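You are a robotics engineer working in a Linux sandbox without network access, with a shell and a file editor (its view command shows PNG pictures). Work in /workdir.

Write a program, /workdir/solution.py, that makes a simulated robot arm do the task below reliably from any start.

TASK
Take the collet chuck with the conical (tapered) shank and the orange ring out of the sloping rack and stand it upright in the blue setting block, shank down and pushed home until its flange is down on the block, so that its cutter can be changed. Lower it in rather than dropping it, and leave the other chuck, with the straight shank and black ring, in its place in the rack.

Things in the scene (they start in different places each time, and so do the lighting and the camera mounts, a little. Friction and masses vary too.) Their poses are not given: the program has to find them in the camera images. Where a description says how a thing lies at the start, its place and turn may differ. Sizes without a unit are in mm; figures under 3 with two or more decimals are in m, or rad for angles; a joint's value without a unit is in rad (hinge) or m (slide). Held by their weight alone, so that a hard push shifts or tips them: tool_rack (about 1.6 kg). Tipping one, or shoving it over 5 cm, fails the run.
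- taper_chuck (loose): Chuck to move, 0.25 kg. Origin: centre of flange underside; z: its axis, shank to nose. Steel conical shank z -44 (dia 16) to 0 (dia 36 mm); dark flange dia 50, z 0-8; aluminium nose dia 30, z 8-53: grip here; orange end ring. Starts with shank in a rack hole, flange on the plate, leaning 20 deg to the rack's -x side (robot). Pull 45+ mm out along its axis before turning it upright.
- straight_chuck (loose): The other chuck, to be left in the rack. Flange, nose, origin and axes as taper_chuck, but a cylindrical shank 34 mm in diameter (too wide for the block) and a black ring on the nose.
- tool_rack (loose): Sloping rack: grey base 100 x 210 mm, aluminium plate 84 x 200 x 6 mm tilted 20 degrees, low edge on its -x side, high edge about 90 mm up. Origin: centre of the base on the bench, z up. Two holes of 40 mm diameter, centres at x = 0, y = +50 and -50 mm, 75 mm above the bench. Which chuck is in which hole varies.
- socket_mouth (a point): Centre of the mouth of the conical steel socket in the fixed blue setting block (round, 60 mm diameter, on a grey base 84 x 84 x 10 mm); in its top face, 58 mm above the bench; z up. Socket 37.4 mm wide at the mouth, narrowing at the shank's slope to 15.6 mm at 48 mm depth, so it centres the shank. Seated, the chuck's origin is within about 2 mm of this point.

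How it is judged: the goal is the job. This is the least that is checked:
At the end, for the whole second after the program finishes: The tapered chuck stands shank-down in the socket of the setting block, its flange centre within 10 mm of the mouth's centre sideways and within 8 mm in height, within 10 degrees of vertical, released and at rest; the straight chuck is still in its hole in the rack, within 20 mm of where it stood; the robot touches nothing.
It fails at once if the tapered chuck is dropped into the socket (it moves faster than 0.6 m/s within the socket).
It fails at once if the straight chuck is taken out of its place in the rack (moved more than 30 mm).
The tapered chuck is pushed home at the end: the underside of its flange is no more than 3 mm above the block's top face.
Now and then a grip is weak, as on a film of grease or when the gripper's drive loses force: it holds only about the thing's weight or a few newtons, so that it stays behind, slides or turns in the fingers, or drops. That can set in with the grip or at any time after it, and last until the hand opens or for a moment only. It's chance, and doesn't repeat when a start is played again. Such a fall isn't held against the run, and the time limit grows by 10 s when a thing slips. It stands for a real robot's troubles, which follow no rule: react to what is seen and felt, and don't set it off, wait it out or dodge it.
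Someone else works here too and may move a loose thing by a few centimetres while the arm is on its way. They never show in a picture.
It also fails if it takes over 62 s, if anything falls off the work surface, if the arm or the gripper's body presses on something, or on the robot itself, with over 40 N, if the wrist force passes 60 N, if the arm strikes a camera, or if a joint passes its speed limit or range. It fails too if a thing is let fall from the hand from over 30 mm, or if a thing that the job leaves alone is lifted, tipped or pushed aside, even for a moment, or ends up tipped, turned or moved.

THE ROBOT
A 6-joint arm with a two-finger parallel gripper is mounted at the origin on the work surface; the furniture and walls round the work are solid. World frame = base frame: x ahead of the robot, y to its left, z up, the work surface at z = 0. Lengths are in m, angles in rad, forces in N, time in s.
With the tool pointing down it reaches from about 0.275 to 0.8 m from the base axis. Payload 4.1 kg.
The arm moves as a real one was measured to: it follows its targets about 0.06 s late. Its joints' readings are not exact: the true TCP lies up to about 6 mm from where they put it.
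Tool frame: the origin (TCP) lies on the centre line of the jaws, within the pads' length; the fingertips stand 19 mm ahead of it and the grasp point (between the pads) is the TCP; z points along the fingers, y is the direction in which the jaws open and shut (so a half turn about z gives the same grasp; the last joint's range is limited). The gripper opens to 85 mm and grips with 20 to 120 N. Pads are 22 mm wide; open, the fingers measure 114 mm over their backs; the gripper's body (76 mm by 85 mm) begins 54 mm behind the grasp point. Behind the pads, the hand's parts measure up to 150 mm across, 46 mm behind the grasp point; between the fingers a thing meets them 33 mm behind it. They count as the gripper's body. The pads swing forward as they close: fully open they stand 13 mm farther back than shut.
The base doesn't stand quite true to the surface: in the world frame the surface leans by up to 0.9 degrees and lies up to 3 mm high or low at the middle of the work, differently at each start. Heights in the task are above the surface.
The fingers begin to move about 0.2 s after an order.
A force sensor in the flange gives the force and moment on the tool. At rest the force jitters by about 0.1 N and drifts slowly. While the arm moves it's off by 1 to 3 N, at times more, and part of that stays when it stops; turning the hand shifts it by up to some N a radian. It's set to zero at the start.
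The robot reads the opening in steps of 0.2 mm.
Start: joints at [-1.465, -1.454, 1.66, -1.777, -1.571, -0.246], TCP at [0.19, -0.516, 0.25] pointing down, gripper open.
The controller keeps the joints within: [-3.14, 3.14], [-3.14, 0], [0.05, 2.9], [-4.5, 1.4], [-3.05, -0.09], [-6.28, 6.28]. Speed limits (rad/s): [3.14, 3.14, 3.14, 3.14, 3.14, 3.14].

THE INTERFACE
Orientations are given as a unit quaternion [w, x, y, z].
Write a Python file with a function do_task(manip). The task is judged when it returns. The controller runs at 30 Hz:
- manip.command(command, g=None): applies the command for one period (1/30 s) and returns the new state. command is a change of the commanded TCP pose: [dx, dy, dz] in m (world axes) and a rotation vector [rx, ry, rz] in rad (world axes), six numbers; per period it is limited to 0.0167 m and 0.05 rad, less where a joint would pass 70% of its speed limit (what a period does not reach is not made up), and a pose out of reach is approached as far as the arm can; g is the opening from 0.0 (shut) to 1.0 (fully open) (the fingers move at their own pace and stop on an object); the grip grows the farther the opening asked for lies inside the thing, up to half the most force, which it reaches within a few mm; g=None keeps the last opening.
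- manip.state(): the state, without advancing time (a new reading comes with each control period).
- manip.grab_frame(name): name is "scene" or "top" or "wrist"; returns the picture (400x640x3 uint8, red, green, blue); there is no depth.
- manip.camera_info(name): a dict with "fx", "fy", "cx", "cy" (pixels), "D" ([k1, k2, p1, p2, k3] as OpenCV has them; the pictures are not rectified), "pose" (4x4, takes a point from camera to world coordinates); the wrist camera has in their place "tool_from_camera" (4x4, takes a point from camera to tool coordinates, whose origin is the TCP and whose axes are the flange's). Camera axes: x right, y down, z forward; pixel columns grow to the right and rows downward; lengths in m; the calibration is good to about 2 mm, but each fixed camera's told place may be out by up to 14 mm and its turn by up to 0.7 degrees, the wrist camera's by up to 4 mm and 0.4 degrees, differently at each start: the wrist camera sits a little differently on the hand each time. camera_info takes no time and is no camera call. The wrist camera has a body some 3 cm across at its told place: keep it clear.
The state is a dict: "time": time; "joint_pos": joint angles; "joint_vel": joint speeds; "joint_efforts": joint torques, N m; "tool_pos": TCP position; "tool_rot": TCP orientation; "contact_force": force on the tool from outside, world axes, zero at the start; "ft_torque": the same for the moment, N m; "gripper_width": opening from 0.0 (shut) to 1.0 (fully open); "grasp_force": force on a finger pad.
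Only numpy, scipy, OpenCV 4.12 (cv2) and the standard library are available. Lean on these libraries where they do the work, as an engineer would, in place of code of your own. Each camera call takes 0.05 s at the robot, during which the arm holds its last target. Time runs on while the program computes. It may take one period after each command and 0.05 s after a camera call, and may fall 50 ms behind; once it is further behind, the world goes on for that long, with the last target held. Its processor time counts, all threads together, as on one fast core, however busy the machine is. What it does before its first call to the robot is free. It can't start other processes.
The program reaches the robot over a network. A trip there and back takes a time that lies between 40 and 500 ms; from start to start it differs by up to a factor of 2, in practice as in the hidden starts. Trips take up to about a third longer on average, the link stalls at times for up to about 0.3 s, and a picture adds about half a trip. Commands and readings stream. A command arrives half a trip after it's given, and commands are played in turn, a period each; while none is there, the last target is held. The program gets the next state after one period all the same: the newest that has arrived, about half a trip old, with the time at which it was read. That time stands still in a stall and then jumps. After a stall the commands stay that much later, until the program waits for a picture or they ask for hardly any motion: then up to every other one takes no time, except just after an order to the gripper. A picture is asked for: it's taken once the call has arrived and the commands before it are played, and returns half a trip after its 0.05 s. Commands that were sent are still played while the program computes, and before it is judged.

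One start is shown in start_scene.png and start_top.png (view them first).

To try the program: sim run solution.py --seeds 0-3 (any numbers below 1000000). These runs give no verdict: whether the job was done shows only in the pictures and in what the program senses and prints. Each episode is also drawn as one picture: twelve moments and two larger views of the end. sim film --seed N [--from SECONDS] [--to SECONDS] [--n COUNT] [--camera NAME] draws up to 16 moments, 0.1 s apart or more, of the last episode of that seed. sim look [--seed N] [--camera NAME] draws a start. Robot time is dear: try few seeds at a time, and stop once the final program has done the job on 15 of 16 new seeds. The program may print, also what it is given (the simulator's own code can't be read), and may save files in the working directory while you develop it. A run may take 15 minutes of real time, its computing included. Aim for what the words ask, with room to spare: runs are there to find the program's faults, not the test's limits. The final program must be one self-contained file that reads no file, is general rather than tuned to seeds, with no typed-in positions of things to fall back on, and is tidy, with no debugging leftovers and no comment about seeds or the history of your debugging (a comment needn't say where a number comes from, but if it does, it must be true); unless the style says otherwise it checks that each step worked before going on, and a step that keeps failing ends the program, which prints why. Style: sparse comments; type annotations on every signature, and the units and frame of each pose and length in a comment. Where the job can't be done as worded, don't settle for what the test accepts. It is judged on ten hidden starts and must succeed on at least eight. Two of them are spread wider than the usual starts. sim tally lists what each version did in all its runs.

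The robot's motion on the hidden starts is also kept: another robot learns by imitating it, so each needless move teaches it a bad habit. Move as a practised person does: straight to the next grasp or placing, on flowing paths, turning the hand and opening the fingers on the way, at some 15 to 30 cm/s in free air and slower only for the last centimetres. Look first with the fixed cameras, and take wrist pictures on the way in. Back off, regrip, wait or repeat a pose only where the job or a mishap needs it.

View /workdir/start_scene.png

View /workdir/start_top.png

```bash
cd /workdir; ls -la; sim --help; sim run --help; sim look --help; sim film --help; nproc; python3 -V
```

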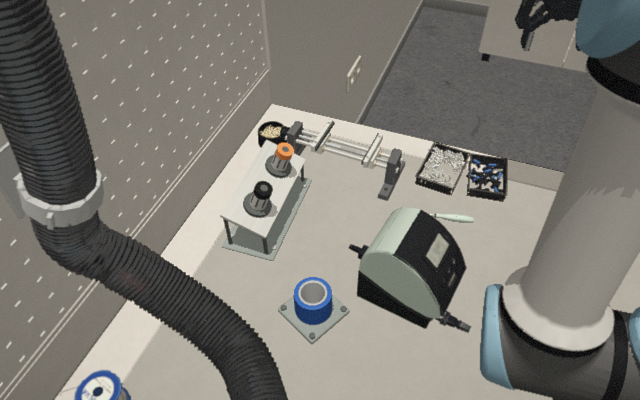

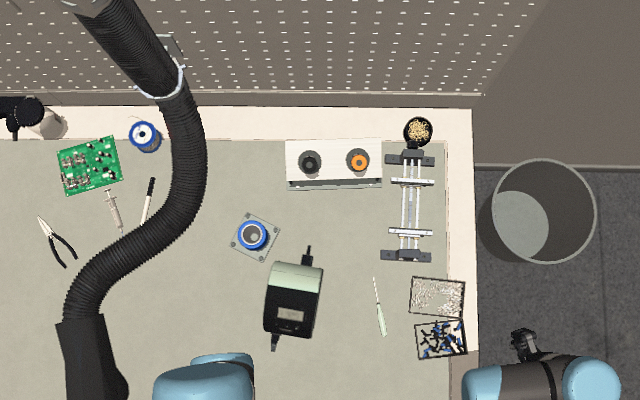

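```text
total 852
drwxr-xr-x  3 agent agent   4096 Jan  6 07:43 .
drwxr-xr-x 23 root  root    4096 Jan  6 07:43 ..
drwxr-xr-x  2 agent agent   4096 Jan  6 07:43 pics
-rw-r--r--  1 agent agent 427767 Jan  1  1970 start_scene.png
-rw-r--r--  1 agent agent 429178 Jan  1  1970 start_top.png
usage: sim [-h] {run,look,film,tally} ...

positional arguments:
  {run,look,film,tally}

options:
  -h, --help            show this help message and exit
usage: sim run [-h] [--seeds SEEDS] [--film] program

positional arguments:
  program

options:
  -h, --help     show this help message and exit
  --seeds SEEDS
  --film
usage: sim look [-h] [--seed SEED] [--camera CAMERA]

options:
  -h, --help       show this help message and exit
  --seed SEED
  --camera CAMERA
usage: sim film [-h] [--seed SEED] [--from START] [--to STOP] [--n N]
                [--camera CAMERA]

options:
  -h, --help       show this help message and exit
  --seed SEED
  --from START
  --to STOP
  --n N
  --camera CAMERA
4
Python 3.13.15
```

```bash
cd /workdir; for s in 0 1 2 3 4 5; do sim look --seed $s --camera top; sim look --seed $s --camera scene; done; sim look --seed 0 --camera wrist; sim look --seed 0; ls pics; sim tally
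```

```text
picture: /workdir/pics/look_1.png
picture: /workdir/pics/look_2.png
picture: /workdir/pics/look_3.png
picture: /workdir/pics/look_4.png
picture: /workdir/pics/look_5.png
picture: /workdir/pics/look_6.png
picture: /workdir/pics/look_7.png
picture: /workdir/pics/look_8.png
picture: /workdir/pics/look_9.png
picture: /workdir/pics/look_10.png
picture: /workdir/pics/look_11.png
picture: /workdir/pics/look_12.png
picture: /workdir/pics/look_13.png
picture: /workdir/pics/look_14.png
look_1.png
look_10.png
look_11.png
look_12.png
look_13.png
look_14.png
look_2.png
look_3.png
look_4.png
look_5.png
look_6.png
look_7.png
look_8.png
look_9.png
no runs yet
```

```bash
cd /workdir; python3 -c "
import cv2,numpy as np
I=[cv2.imread(f'pics/look_{i}.png') for i in range(1,15)]
print([i.shape for i in I])
cv2.imwrite('m1.png',np.vstack([np.hstack(I[2*k:2*k+2]) for k in range(3)]))
cv2.imwrite('m2.png',np.vstack([np.hstack(I[2*k:2*k+2]) for k in range(3,6)]))
"
```

View /workdir/m1.png

View /workdir/m2.png

View /workdir/pics/look_13.png

View /workdir/pics/look_14.png

```text
[(400, 640, 3), (400, 640, 3), (400, 640, 3), (400, 640, 3), (400, 640, 3), (400, 640, 3), (400, 640, 3), (400, 640, 3), (400, 640, 3), (400, 640, 3), (400, 640, 3), (400, 640, 3), (400, 640, 3), (400, 640, 3)]
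```

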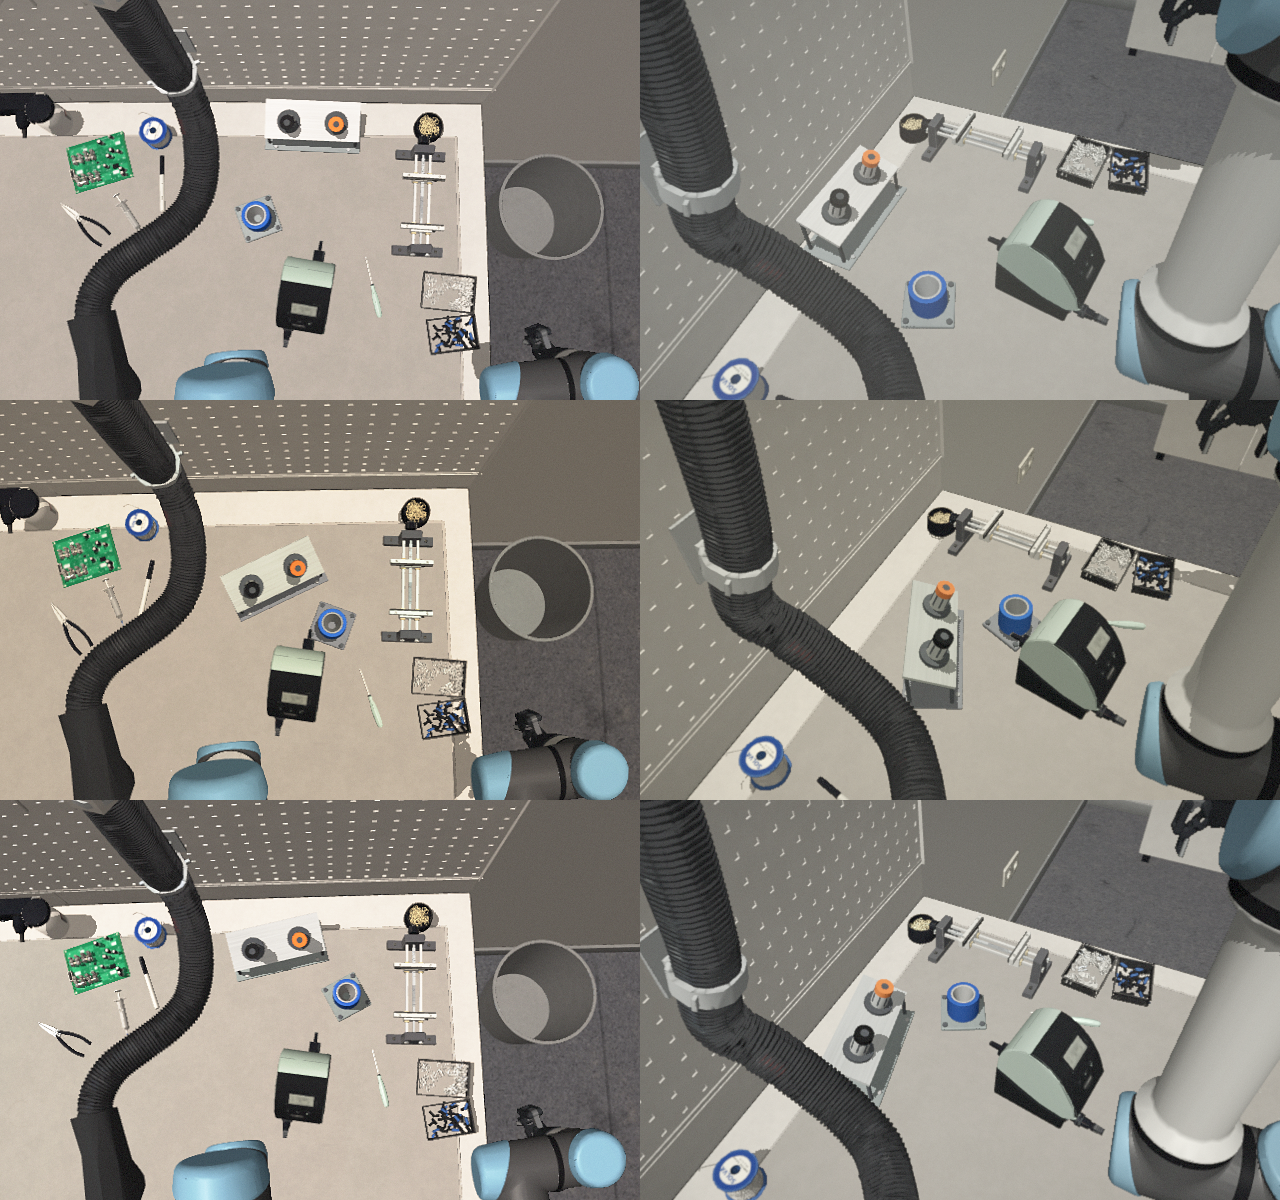

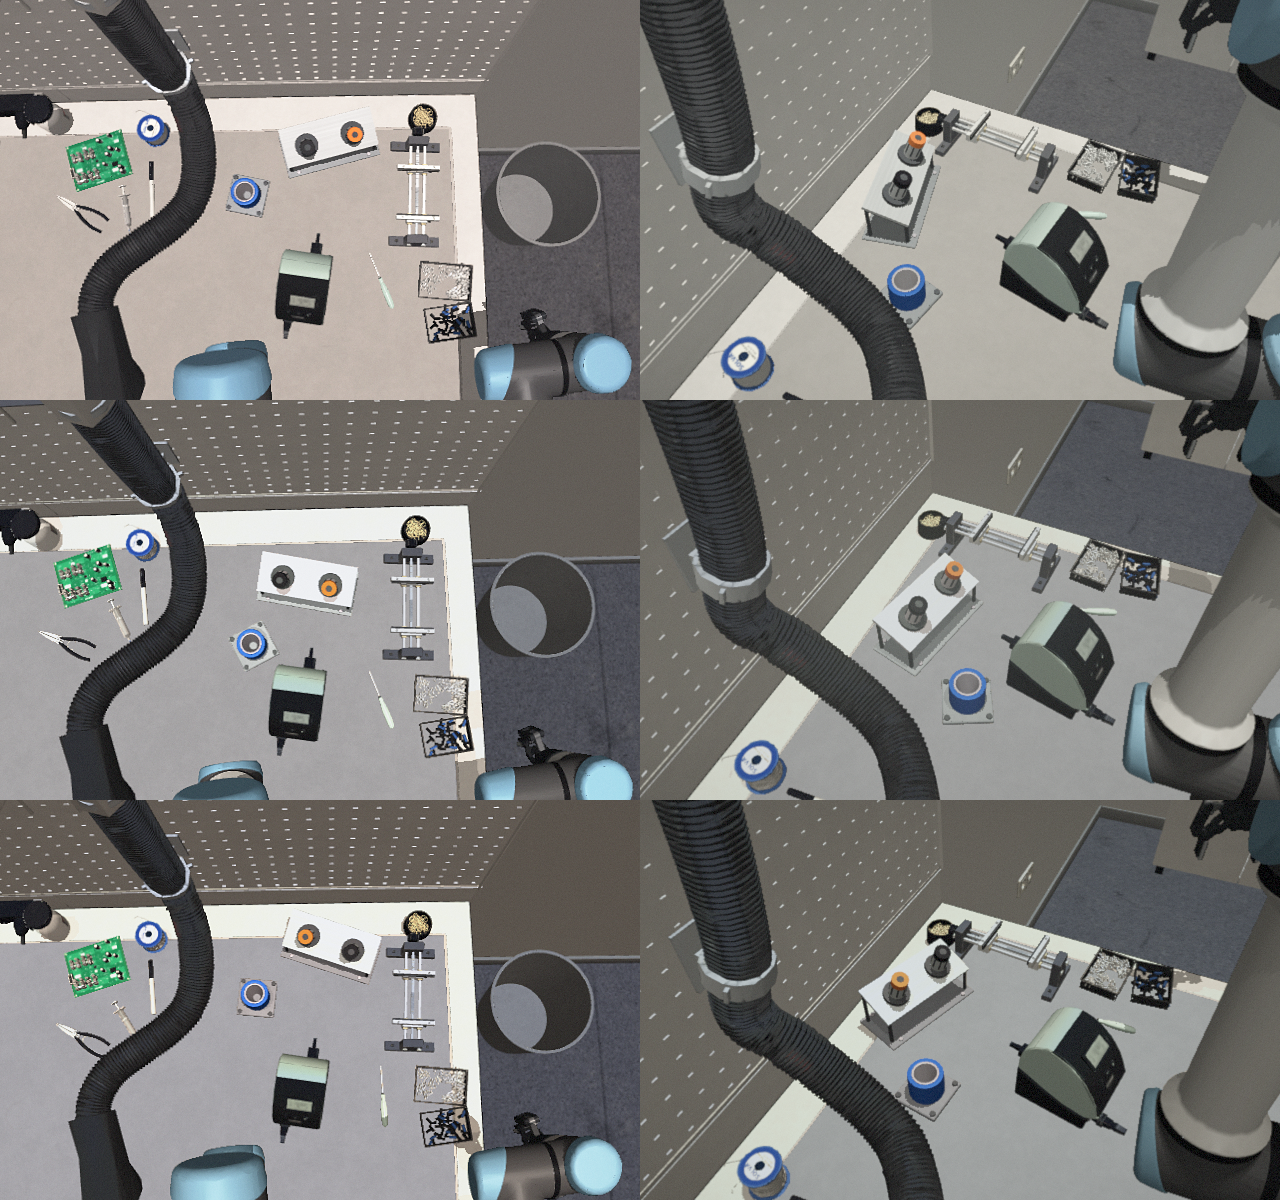

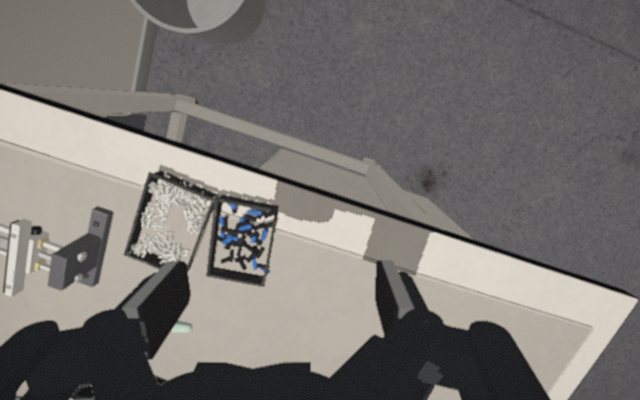

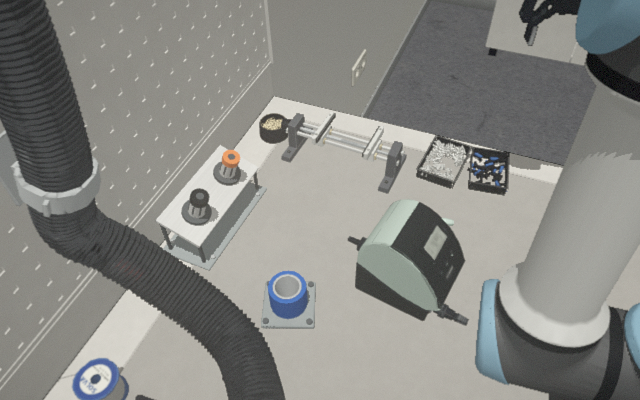

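```bash
cd /workdir; mkdir -p d; cat > probe.py <<'E'
import numpy as np, cv2, pickle, time
def do_task(m):
    np.set_printoptions(precision=4,suppress=True,linewidth=150)
    s=m.state(); print(s)
    o={}
    for n in ['scene','top','wrist']:
        print(n,m.camera_info(n))
        o[n]=(m.camera_info(n),m.grab_frame(n)); print(m.state()['time'])
    for i in range(10): print(m.command([0]*6)['time'],end=' ')
    pickle.dump((s,o),open('d/probe.pkl','wb'))
E
sim run probe.py --seeds 0; ls d pics
```

```text
seed 0: ran (3.21 s)
  peaks (forces smoothed over 0.04 s; joint_speed as a share of its limit): {'wrist_N': 0.02, 'joint_speed': 0.0}
  printed:
    {'time': 0.0, 'joint_pos': array([-1.4651, -1.4535,  1.66  , -1.7773, -1.5708, -0.2461]), 'joint_vel': array([ 0.0018, -0.0009, -0.0031, -0.0011, -0.0026, -0.0002]), 'joint_efforts': array([ -0.1373, -27.6306, -22.7192,  -2.5373,  -0.0005,   0.0019]), 'tool_pos': array([ 0.1895, -0.5163,  0.2503]), 'tool_rot': array([-0.    ,  0.8199, -0.5724, -0.    ]), 'contact_force': array([0., 0., 0.]), 'ft_torque': array([-0.0001, -0.0013,  0.0008]), 'grasp_force': 0.0, 'gripper_width': 1.0001405152224825}
    scene {'fx': 519.5246015230103, 'fy': 519.5246015230103, 'cx': 318.44081402751766, 'cy': 194.4401393878284, 'D': array([-0.006,  0.   ,  0.   ,  0.   ,  0.   ]), 'pose': array([[-0.9279, -0.2685,  0.2588,  0.2534],
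           [-0.3725,  0.7001, -0.6092,  0.3665],
           [-0.0176, -0.6617, -0.7496,  0.753 ],
           [ 0.    ,  0.    ,  0.    ,  1.    ]])}
    0.3167
    top {'fx': 636.0737286950757, 'fy': 636.0737286950757, 'cx': 328.8781858619756, 'cy': 192.44323216232638, 'D': array([-0.1013,  0.    ,  0.    ,  0.    ,  0.    ]), 'pose': array([[-0.0031, -0.9835,  0.1806,  0.2907],
           [-1.    ,  0.0042,  0.0059, -0.161 ],
           [-0.0066, -0.1806, -0.9835,  1.3723],
           [ 0.    ,  0.    ,  0.    ,  1.    ]])}
    0.8333
    wrist {'fx': 318.43309949564684, 'fy': 318.43309949564684, 'cx': 323.4300074336873, 'cy': 198.72562168808358, 'D': array([-0.0357,  0.    ,  0.    ,  0.    ,  0.    ]), 'tool_from_camera': array([[-0.0001, -0.9562, -0.2929,  0.0749],
           [ 1.    , -0.0001, -0.0002,  0.0206],
           [ 0.0002, -0.2929,  0.9562, -0.1236],
           [ 0.    ,  0.    ,  0.    ,  1.    ]])}
    1.2583
    1.2917 1.325 1.3583 1.3667 1.4 1.4333 1.4667 1.5667 1.5917 1.625 
seed 0 drawn, picture: /workdir/pics/film_1_0.png
1 run
d:
probe.pkl

pics:
film_1_0.png
look_1.png
look_10.png
look_11.png
look_12.png
look_13.png
look_14.png
look_2.png
look_3.png
look_4.png
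look_5.png
look_6.png
look_7.png
look_8.png
look_9.png
```

View /workdir/pics/film_1_0.png

```bash
cd /workdir; for s in 6 7 8 9 10 11 12 13 14 15 16 17 18 19 20 21 22 23; do sim look --seed $s --camera top >/dev/null; sim look --seed $s --camera scene >/dev/null; done; python3 -c "
import cv2,numpy as np
I=[cv2.imread(f'pics/look_{i}.png')[60:340,160:480] for i in range(15,51,2)]
cv2.imwrite('m1.png',np.vstack([np.hstack(I[6*k:6*k+6]) for k in range(3)]))
I=[cv2.imread(f'pics/look_{i}.png')[80:360,130:450] for i in range(16,51,2)]
cv2.imwrite('m2.png',np.vstack([np.hstack(I[6*k:6*k+6]) for k in range(3)]))
"
```

View /workdir/m1.png

View /workdir/m2.png

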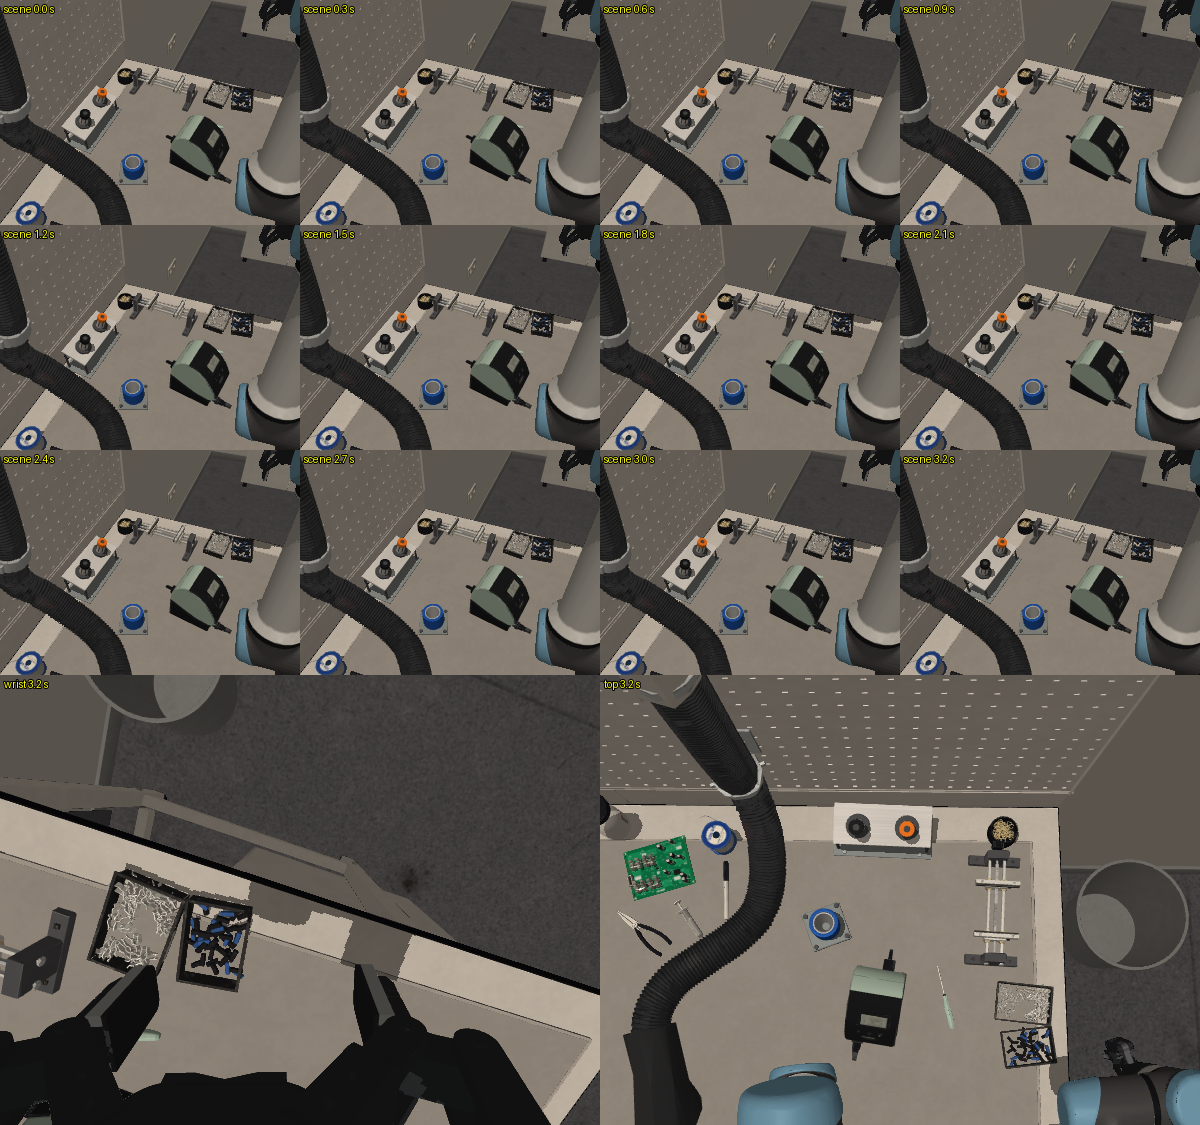

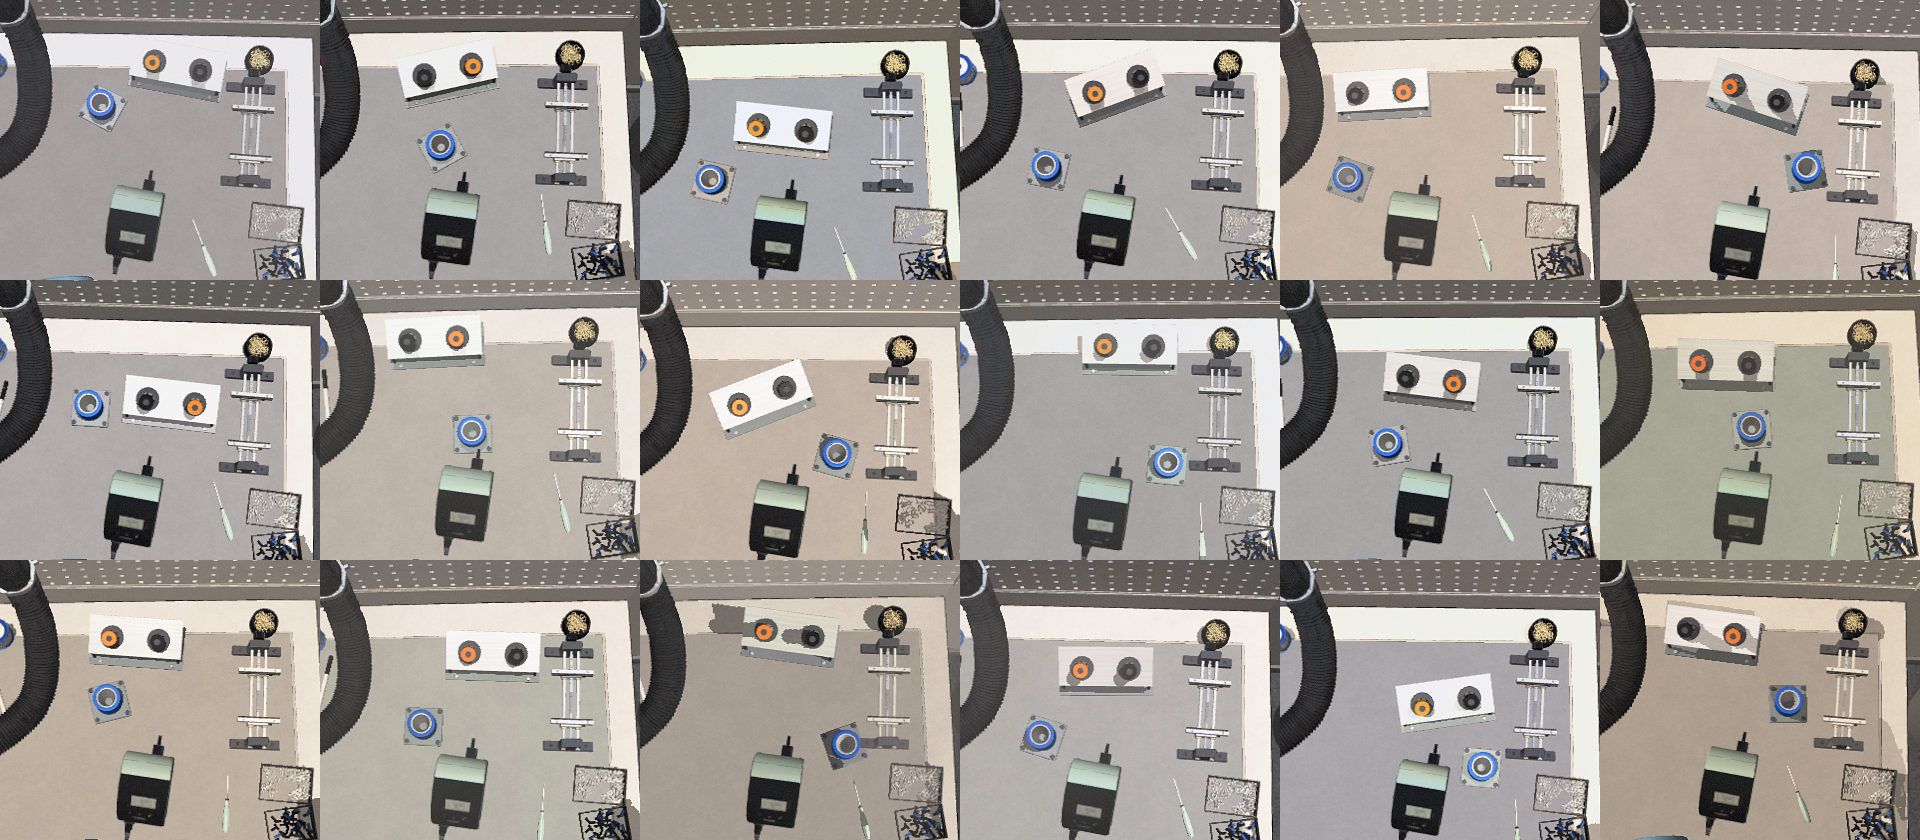

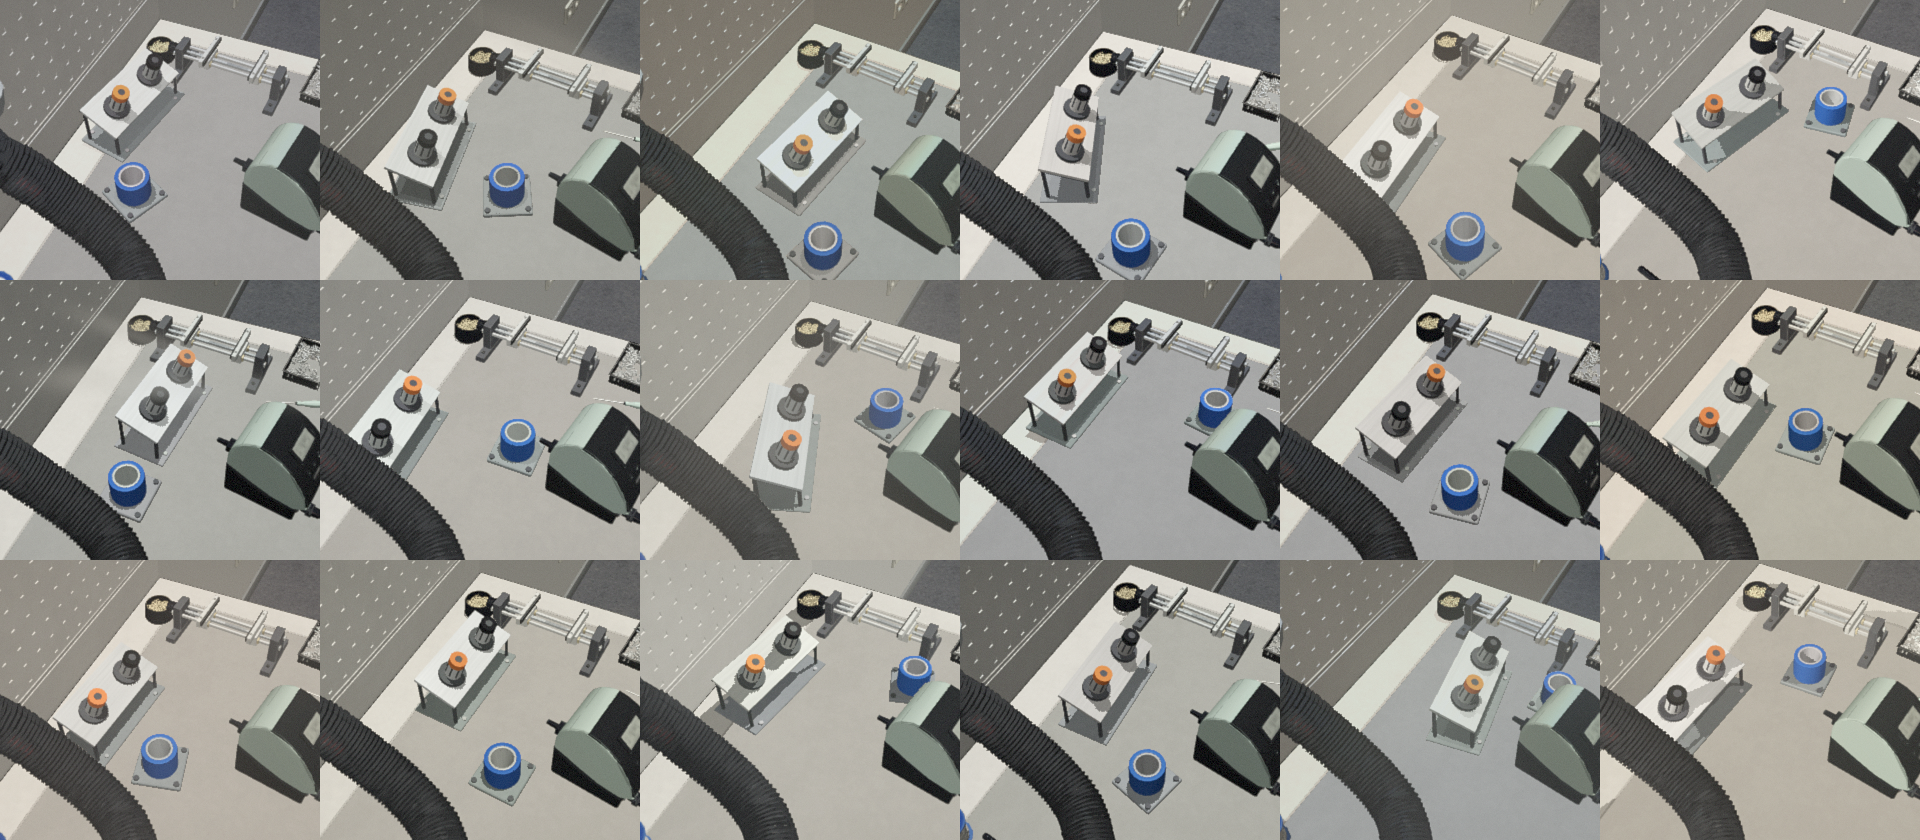

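```bash
cd /workdir; cat > geo.py <<'E'
import pickle,cv2,numpy as np
np.set_printoptions(precision=4,suppress=True)
s,o=pickle.load(open('d/probe.pkl','rb'))
def K(c): return np.array([[c['fx'],0,c['cx']],[0,c['fy'],c['cy']],[0,0,1]])
def ray(n,uv):
    c=o[n][0]; p=cv2.undistortPoints(np.array([[uv]],float),K(c),c['D'])[0,0]
    return c['pose'][:3,3],c['pose'][:3,:3]@np.array([*p,1])
def onz(n,uv,z):
    a,d=ray(n,uv); return a+d*(z-a[2])/d[2]
def tri(a,b):
    p,d=ray('top',a);q,e=ray('scene',b)
    t=np.linalg.lstsq(np.c_[d,-e],q-p,rcond=None)[0]
    return (p+d*t[0]+q+e*t[1])/2,np.linalg.norm(p+d*t[0]-q-e*t[1])
print('ring',tri((336,124),(231,157)))
print('block',tri((256,214),(288,287)))
print('clamp',tri((172,80),(58,190)))
print('station corners',tri((287,257),(372,236)),tri((334,263),(400,202)),tri((284,282),(392,245)),tri((333,288),(420,206)))
print('vise',tri((420,250),(395,148)))
print('wall',onz('top',(300,102),0),onz('top',(300,92),0))
for b in [(70,235),(120,262),(170,292),(220,330),(250,380)]:
    r=[(tri(a,b),a) for a in [(195,110),(200,130),(201,150),(200,170),(196,190),(188,207),(175,222),(160,234),(140,246),(120,260),(100,280)]]
    print(b,min(r,key=lambda x:x[0][1]))
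c=o['wrist'][0];T=np.linalg.inv(c['tool_from_camera'])
im=cv2.resize(o['wrist'][1][...,::-1],None,fx=4,fy=4,interpolation=cv2.INTER_CUBIC)
im=(255*(im/255.)**.6).astype(np.uint8)
for sy in (-1,1):
  for x in (-.011,.011):
    for z in (.006,-.0315):
      p=T@np.array([x,sy*.0425,z,1]); uv=cv2.projectPoints(p[None,:3],np.zeros(3),np.zeros(3),K(c),c['D'])[0][0,0]
      cv2.circle(im,tuple(int(v) for v in uv*4+1.5),3,(0,0,255),-1)
cv2.imwrite('m1.png',im[900:,300:2100])
cv2.imwrite('m2.png',cv2.resize(o['scene'][1][130:270,140:290,::-1],None,fx=6,fy=6,interpolation=cv2.INTER_CUBIC))
E
python3 geo.py
```

View /workdir/m1.png

View /workdir/m2.png

```text
ring (array([ 0.6541, -0.1712,  0.1223]), np.float64(0.016567013939427996))
block (array([ 0.4766, -0.003 ,  0.0582]), np.float64(0.02081486828014083))
clamp (array([0.6818, 0.1175, 0.3238]), np.float64(0.006864929904595087))
station corners (array([ 0.3743, -0.0747,  0.1521]), np.float64(0.030050049349100365)) (array([ 0.3601, -0.1645,  0.1371]), np.float64(0.0368768364218934)) (array([ 0.3345, -0.0684,  0.1544]), np.float64(0.013898472658829562)) (array([ 0.3201, -0.1616,  0.1442]), np.float64(0.020274520502394845))
vise (array([ 0.4017, -0.3391,  0.0797]), np.float64(0.01292623761237979))
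wall [ 0.7507 -0.0881  0.    ] [ 0.7745 -0.0879  0.    ]
(70, 235) ((array([0.6774, 0.1114, 0.2332]), np.float64(0.04388634981113722)), (195, 110))
(120, 262) ((array([0.6437, 0.1033, 0.1793]), np.float64(0.019321654187954507)), (200, 130))
(170, 292) ((array([0.6008, 0.1019, 0.1291]), np.float64(0.014201744585607913)), (201, 150))
(220, 330) ((array([0.4934, 0.127 , 0.1373]), np.float64(0.008409944939800441)), (188, 207))
(250, 380) ((array([0.4071, 0.1959, 0.2133]), np.float64(0.005354413614309023)), (140, 246))
```

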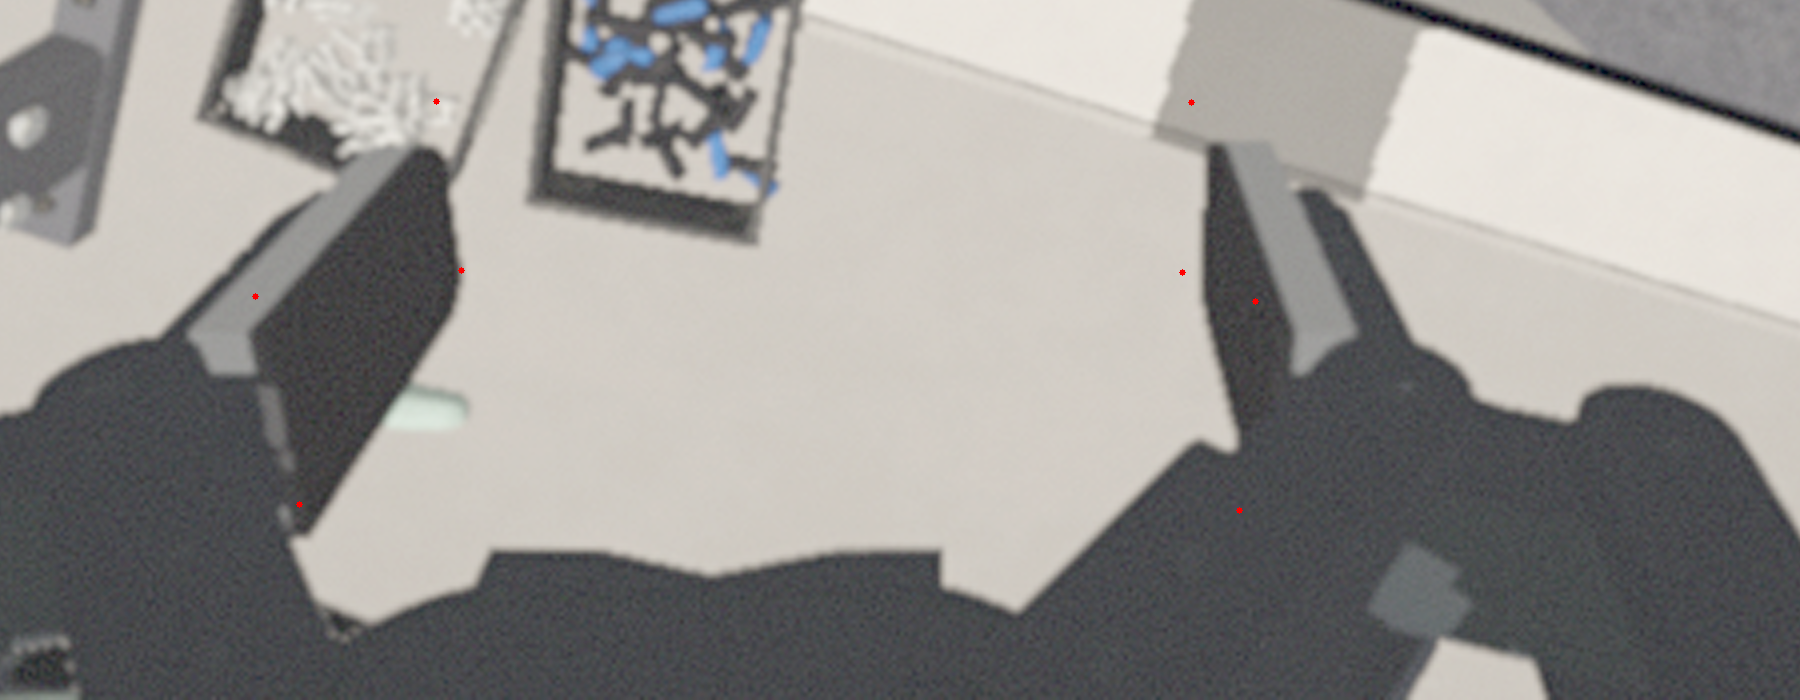

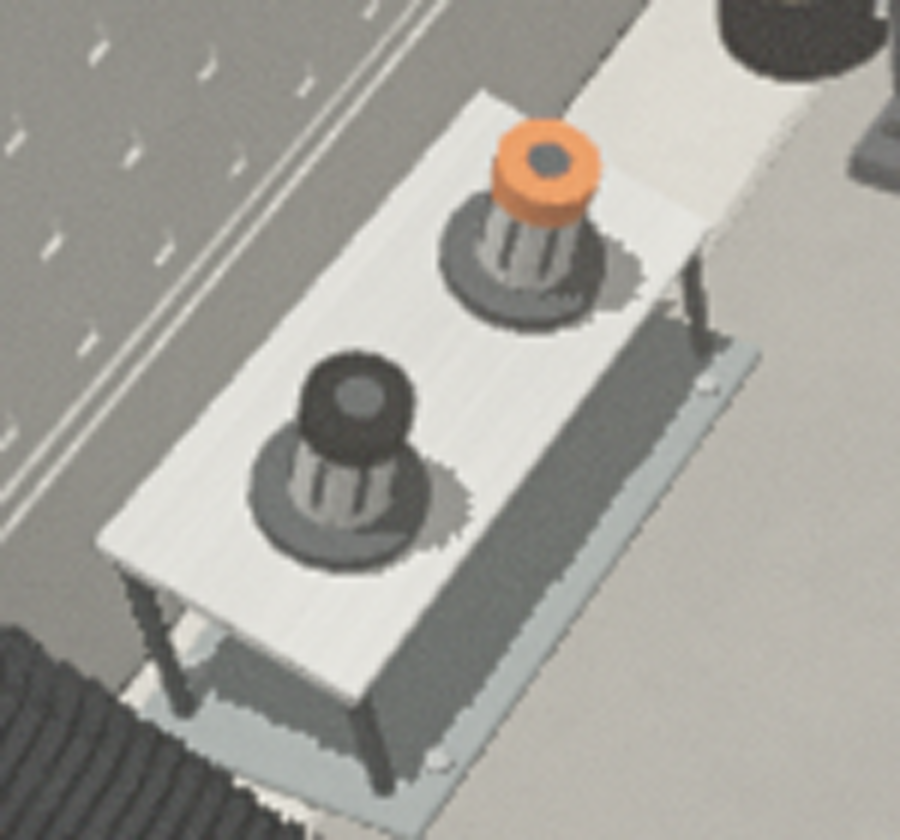

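```bash
cd /workdir; python3 -c "
import cv2,numpy as np
idx=list(range(1,13,2))+list(range(15,51,2))
out=[]
for i in idx:
    im=cv2.imread(f'pics/look_{i}.png'); h=cv2.cvtColor(im,cv2.COLOR_BGR2HSV)
    b=cv2.inRange(h,(100,110,60),(125,255,255)); o=cv2.inRange(h,(4,110,110),(24,255,255))
    r=[]
    for m,mn in ((b,150),(o,25)):
        n,l,st,c=cv2.connectedComponentsWithStats(m)
        for k in range(1,n):
            if st[k,4]>mn:
                r.append((st[k,4].item(),c[k].round().tolist(),np.median(h[l==k],0).tolist()))
                if m is b and st[k,4]<900:
                    x,y=c[k].astype(int); out.append(cv2.resize(cv2.getRectSubPix(im,(50,50),(int(x),int(y))),None,fx=3,fy=3,interpolation=cv2.INTER_CUBIC))
    print(i,r)
out=out[:48]
while len(out)%12: out.append(out[0]*0)
cv2.imwrite('m1.png',np.vstack([np.hstack(out[k:k+12]) for k in range(0,len(out),12)]))
"
```

View /workdir/m1.png

```text
1 [(325, [155.0, 133.0], [111.0, 176.0, 161.0]), (335, [257.0, 217.0], [109.0, 185.0, 209.0]), (170, [336.0, 124.0], [14.0, 180.0, 254.0])]
3 [(328, [141.0, 124.0], [110.0, 175.0, 147.0]), (309, [331.0, 224.0], [108.0, 181.0, 214.0]), (180, [297.0, 168.0], [12.0, 192.0, 250.0])]
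5 [(306, [150.0, 132.0], [111.0, 177.0, 171.0]), (307, [346.0, 195.0], [110.0, 181.0, 217.0]), (170, [299.0, 139.0], [14.0, 186.0, 254.0])]
7 [(319, [152.0, 130.0], [111.0, 178.0, 164.0]), (333, [247.0, 194.0], [109.0, 173.0, 204.0]), (168, [354.0, 134.0], [13.0, 181.0, 255.0])]
9 [(345, [142.0, 145.0], [111.0, 177.0, 175.0]), (310, [252.0, 244.0], [108.0, 179.0, 231.0]), (172, [329.0, 188.0], [16.0, 184.0, 237.0])]
11 [(315, [151.0, 137.0], [111.0, 173.0, 171.0]), (316, [256.0, 196.0], [109.0, 180.0, 226.0]), (160, [305.0, 136.0], [15.0, 186.0, 237.0])]
15 [(323, [150.0, 122.0], [112.0, 169.0, 177.0]), (243, [260.0, 163.0], [111.0, 161.0, 228.0]), (149, [312.0, 122.0], [15.0, 160.0, 234.0])]
17 [(361, [134.0, 125.0], [111.0, 178.0, 161.0]), (322, [281.0, 206.0], [110.0, 185.0, 225.0]), (173, [313.0, 126.0], [15.0, 186.0, 239.0])]
19 [(311, [145.0, 138.0], [110.0, 174.0, 163.0]), (267, [231.0, 239.0], [109.0, 174.0, 213.0]), (171, [276.0, 188.0], [17.0, 184.0, 237.0])]
21 [(317, [160.0, 129.0], [111.0, 178.0, 169.0]), (286, [247.0, 227.0], [109.0, 170.0, 216.0]), (165, [294.0, 153.0], [15.0, 183.0, 241.0])]
23 [(293, [139.0, 134.0], [112.0, 150.0, 153.0]), (298, [229.0, 238.0], [110.0, 154.0, 211.0]), (163, [283.0, 152.0], [12.0, 167.0, 253.0])]
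25 [(339, [151.0, 136.0], [111.0, 176.0, 158.0]), (335, [365.0, 229.0], [110.0, 193.0, 224.0]), (164, [290.0, 146.0], [11.0, 196.0, 238.0])]
27 [(328, [151.0, 127.0], [111.0, 181.0, 165.0]), (319, [250.0, 186.0], [109.0, 180.0, 224.0]), (168, [354.0, 187.0], [14.0, 188.0, 243.0])]
29 [(258, [149.0, 123.0], [112.0, 155.0, 161.0]), (293, [312.0, 212.0], [109.0, 158.0, 223.0]), (166, [296.0, 118.0], [14.0, 163.0, 253.0])]
31 [(325, [149.0, 137.0], [111.0, 175.0, 154.0]), (319, [356.0, 235.0], [109.0, 181.0, 214.0]), (172, [259.0, 187.0], [17.0, 161.5, 254.0])]
33 [(310, [151.0, 131.0], [112.0, 154.0, 177.0]), (276, [368.0, 243.0], [108.0, 151.0, 236.0]), (152, [304.0, 126.0], [15.0, 160.0, 236.0])]
35 [(325, [155.0, 129.0], [111.0, 175.0, 166.0]), (300, [268.0, 224.0], [109.0, 190.0, 227.5]), (168, [333.0, 163.0], [14.0, 191.0, 237.5])]
37 [(249, [146.0, 124.0], [112.0, 146.0, 140.0]), (249, [311.0, 206.0], [109.0, 152.0, 187.0]), (172, [258.0, 143.0], [10.0, 181.0, 233.0])]
39 [(303, [157.0, 133.0], [111.0, 176.0, 150.0]), (333, [268.0, 200.0], [109.0, 178.0, 209.0]), (163, [269.0, 138.0], [14.0, 176.0, 254.0])]
41 [(234, [147.0, 135.0], [113.0, 151.0, 155.0]), (242, [262.0, 223.0], [111.0, 159.0, 197.0]), (159, [308.0, 154.0], [12.0, 172.0, 248.0])]
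43 [(334, [141.0, 132.0], [111.0, 174.0, 138.0]), (289, [364.0, 245.0], [110.0, 169.0, 182.0]), (173, [284.0, 132.0], [13.0, 190.0, 243.0])]
45 [(282, [147.0, 133.0], [113.0, 146.0, 172.0]), (262, [240.0, 235.0], [110.0, 159.0, 213.0]), (157, [280.0, 170.0], [12.0, 165.0, 245.0])]
47 [(326, [154.0, 137.0], [111.0, 172.5, 170.0]), (274, [361.0, 266.0], [108.0, 169.0, 240.0]), (170, [302.0, 208.0], [18.0, 180.0, 239.0])]
49 [(313, [144.0, 122.0], [110.0, 176.0, 132.0]), (320, [348.0, 202.0], [109.0, 189.0, 185.0]), (169, [293.0, 136.0], [11.0, 191.0, 237.0])]
```

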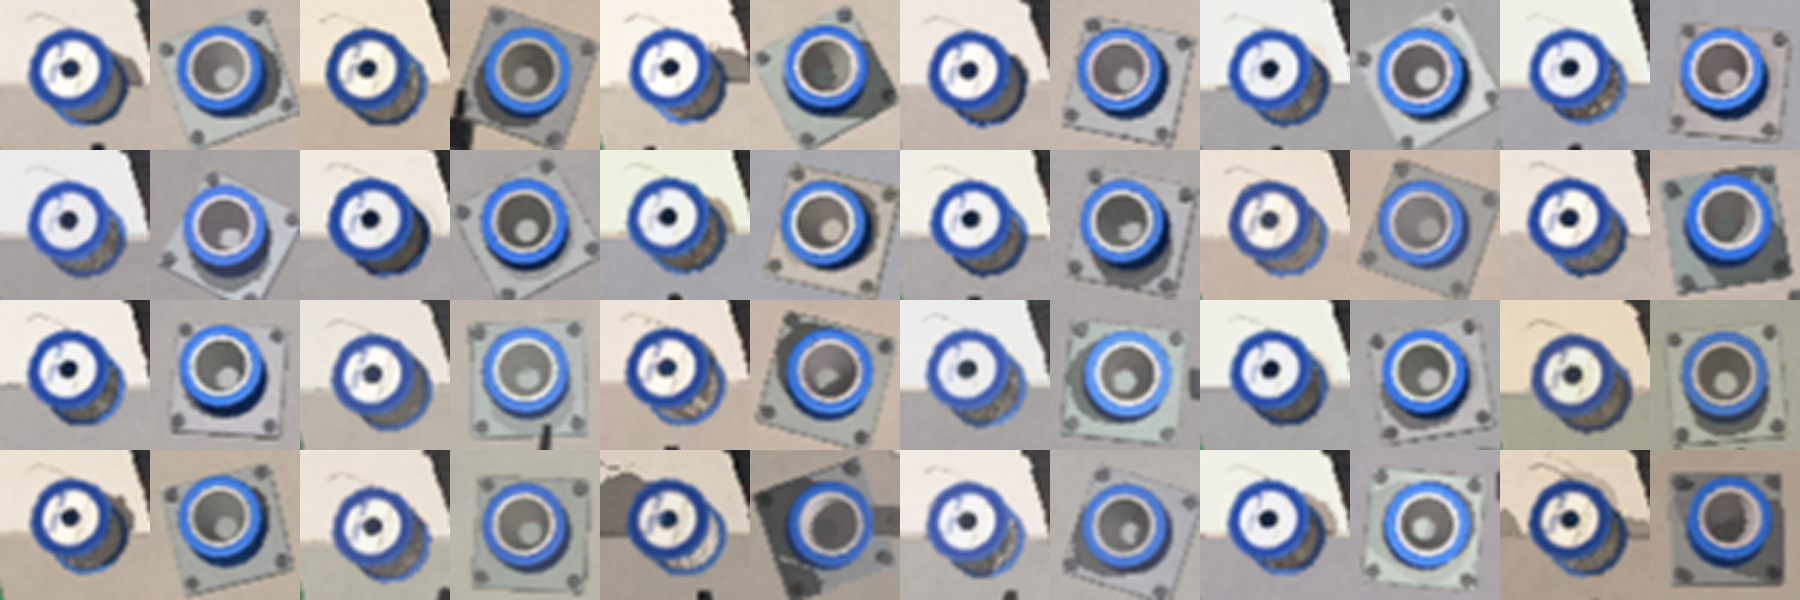

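```bash
cd /workdir; cat > probe2.py <<'E'
import numpy as np, cv2, pickle, time
from scipy.spatial.transform import Rotation as Rot, Slerp
DT=1/30
def K(c): return np.array([[c['fx'],0,c['cx']],[0,c['fy'],c['cy']],[0,0,1]])
def onz(c,T,uv,z):
    p=cv2.undistortPoints(np.array([[uv]],float),K(c),c['D'])[0,0]
    a,d=T[:3,3],T[:3,:3]@np.array([*p,1]); return a+d*(z-a[2])/d[2]
def proj(c,T,P):
    q=(np.atleast_2d(P)-T[:3,3])@T[:3,:3]
    return cv2.projectPoints(q,np.zeros(3),np.zeros(3),K(c),c['D'])[0][:,0]
def orange(im):
    h=cv2.cvtColor(im,cv2.COLOR_RGB2HSV);o=cv2.inRange(h,(4,125,110),(22,255,255))
    n,l,st,c=cv2.connectedComponentsWithStats(o);return c[1+np.argmax(st[1:,4])]
def do_task(m):
    np.set_printoptions(precision=4,suppress=True,linewidth=150)
    s=m.state(); P=[np.array(s['tool_pos']),Rot.from_quat(s['tool_rot'],scalar_first=True)]
    log=[];pics=[]
    def step(p,r,g=None):
        s=m.command([*(p-P[0]),*(r*P[1].inv()).as_rotvec()],g);P[:]=p,r;log.append((p,r.as_quat(),s))
    def move(p,r,v=.2,g=None):
        p0,r0=P;n=int(max(np.linalg.norm(p-p0)/v*1.3,(r*r0.inv()).magnitude()/.7,.7)/DT)
        sl=Slerp([0,1],Rot.concatenate([r0,r]))
        for i in range(1,n+1):
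            u=(1-np.cos(np.pi*i/n))/2;step(p0+(p-p0)*u,sl(u),g)
    def pic(n,wait=0):
        for i in range(wait): step(*P)
        t0=m.state()['time'];im=m.grab_frame(n);s=m.state();c=m.camera_info(n)
        T=np.eye(4);T[:3,:3]=Rot.from_quat(s['tool_rot'],scalar_first=True).as_matrix();T[:3,3]=s['tool_pos']
        T=c['pose'] if n!='wrist' else T@c['tool_from_camera']
        print(n,t0,s['time'],s['tool_pos']-P[0],s['joint_vel'].round(3))
        pics.append((n,im,c,T,s,list(P)));return im,c,T
    im,c,T=pic('top');pic('wrist')
    ring=onz(c,T,orange(im),.125)
    g=cv2.GaussianBlur(cv2.cvtColor(im,cv2.COLOR_RGB2GRAY),(0,0),3)
    best=[]
    for side in(-1,1):
        for yaw in np.radians(np.arange(-50,51)):
            u=proj(c,T,ring+side*.1*np.array([-np.sin(yaw),np.cos(yaw),0]))[0]
            best.append((cv2.getRectSubPix(g.astype('f4'),(1,1),tuple(u))[0,0],yaw,side))
    _,yaw,side=min(best)
    h=cv2.cvtColor(im,cv2.COLOR_RGB2HSV);b=cv2.inRange(h,(100,110,60),(125,255,255))
    n,l,st,cc=cv2.connectedComponentsWithStats(b)
    blk=min([onz(c,T,cc[k],.058) for k in range(1,n) if 200<st[k,4]<500],key=lambda p:abs(p[1]+.12))
    print(ring,yaw,side,blk)
    R=Rot.from_euler('z',yaw)*Rot.from_euler('y',-20,degrees=True)
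    ax=R.apply([0,0,1]);Rt=R*Rot.from_euler('x',np.pi)
    move(ring+ax*.12,Rt);pic('wrist');im,c,T=pic('wrist',5)
    ring=onz(c,T,orange(im),.122);print(ring)
    move(ring+ax*.035,Rt);pic('wrist');pic('wrist',5)
    move(ring+ax*.1,Rt)
    Rd=Rot.from_euler('x',np.pi)
    move(blk+[0,0,.16],Rd);pic('wrist',5)
    move(blk+[0,0,.11],Rd,g=.36);pic('wrist',15);pic('scene')
    pickle.dump((log,pics),open(f'd/p2_{int(ring[0]*1e4)}.pkl','wb'))
E
sim run probe2.py --seeds 1-2; ls d
```

```text
seed 1: ran (12.77 s)
  peaks (forces smoothed over 0.04 s; joint_speed as a share of its limit): {'wrist_N': 1.7, 'joint_speed': 0.22}
  printed:
    top 0.0 0.3167 [-0.  0. -0.] [-0.     0.    -0.001 -0.001  0.003 -0.004]
    wrist 0.3167 0.8167 [0. 0. 0.] [-0.001 -0.002 -0.     0.     0.003  0.001]
    [ 0.5293 -0.0973  0.125 ] 0.3665191429188092 1 [ 0.4216 -0.1631  0.058 ]
    wrist 4.0917 4.5917 [-0.  0. -0.] [-0.    -0.001  0.001 -0.    -0.002  0.   ]
    wrist 4.7583 5.2 [-0. -0.  0.] [ 0.002 -0.001 -0.002 -0.002 -0.    -0.001]
    [ 0.5386 -0.1069  0.122 ]
    wrist 5.9417 6.4083 [-0.      0.     -0.0001] [-0.001 -0.004 -0.003  0.001 -0.002  0.003]
    wrist 6.5667 7.0833 [0. 0. 0.] [-0.001 -0.002  0.001 -0.     0.002  0.001]
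    wrist 8.6667 9.1417 [-0. -0.  0.] [-0.001 -0.001 -0.001  0.002  0.003 -0.002]
    wrist 10.3167 10.85 [-0.  0. -0.] [-0.004  0.001  0.001  0.001 -0.001  0.   ]
    scene 10.85 11.325 [-0.  0.  0.] [ 0.003 -0.002  0.002  0.001 -0.     0.   ]
seed 2: ran (13.23 s)
  peaks (forces smoothed over 0.04 s; joint_speed as a share of its limit): {'wrist_N': 2.08, 'joint_speed': 0.28}
  printed:
    top 0.0 0.325 [-0. -0.  0.] [-0.002  0.002  0.003 -0.001  0.001 -0.002]
    wrist 0.325 0.8333 [-0. -0.  0.] [ 0.003 -0.001 -0.002  0.003  0.001 -0.002]
    [ 0.6198 -0.1061  0.125 ] 0.12217304763960307 1 [ 0.5114 -0.2     0.058 ]
    wrist 4.4333 5.0167 [-0.  0. -0.] [ 0.    -0.001 -0.002 -0.     0.001 -0.002]
    wrist 5.1917 5.6833 [-0. -0.  0.] [ 0.    -0.002  0.002 -0.001  0.002  0.002]
    [ 0.6065 -0.1056  0.122 ]
    wrist 6.3833 6.8917 [-0.      0.     -0.0001] [-0.001 -0.002 -0.001  0.001 -0.002  0.   ]
    wrist 7.025 7.5417 [-0. -0.  0.] [-0.001 -0.001 -0.    -0.001  0.002 -0.001]
    wrist 9.0833 9.6167 [-0.  0.  0.] [ 0.001  0.002  0.001 -0.002  0.     0.002]
    wrist 10.8 11.3083 [-0. -0.  0.] [ 0.001  0.002  0.001 -0.001  0.003 -0.001]
    scene 11.3083 11.7917 [-0. -0.  0.] [ 0.001 -0.003  0.003  0.002 -0.     0.002]
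seed 1 drawn, picture: /workdir/pics/film_3_1.png
seed 2 drawn, picture: /workdir/pics/film_3_2.png
2 run
p2_5385.pkl
p2_6065.pkl
probe.pkl
```

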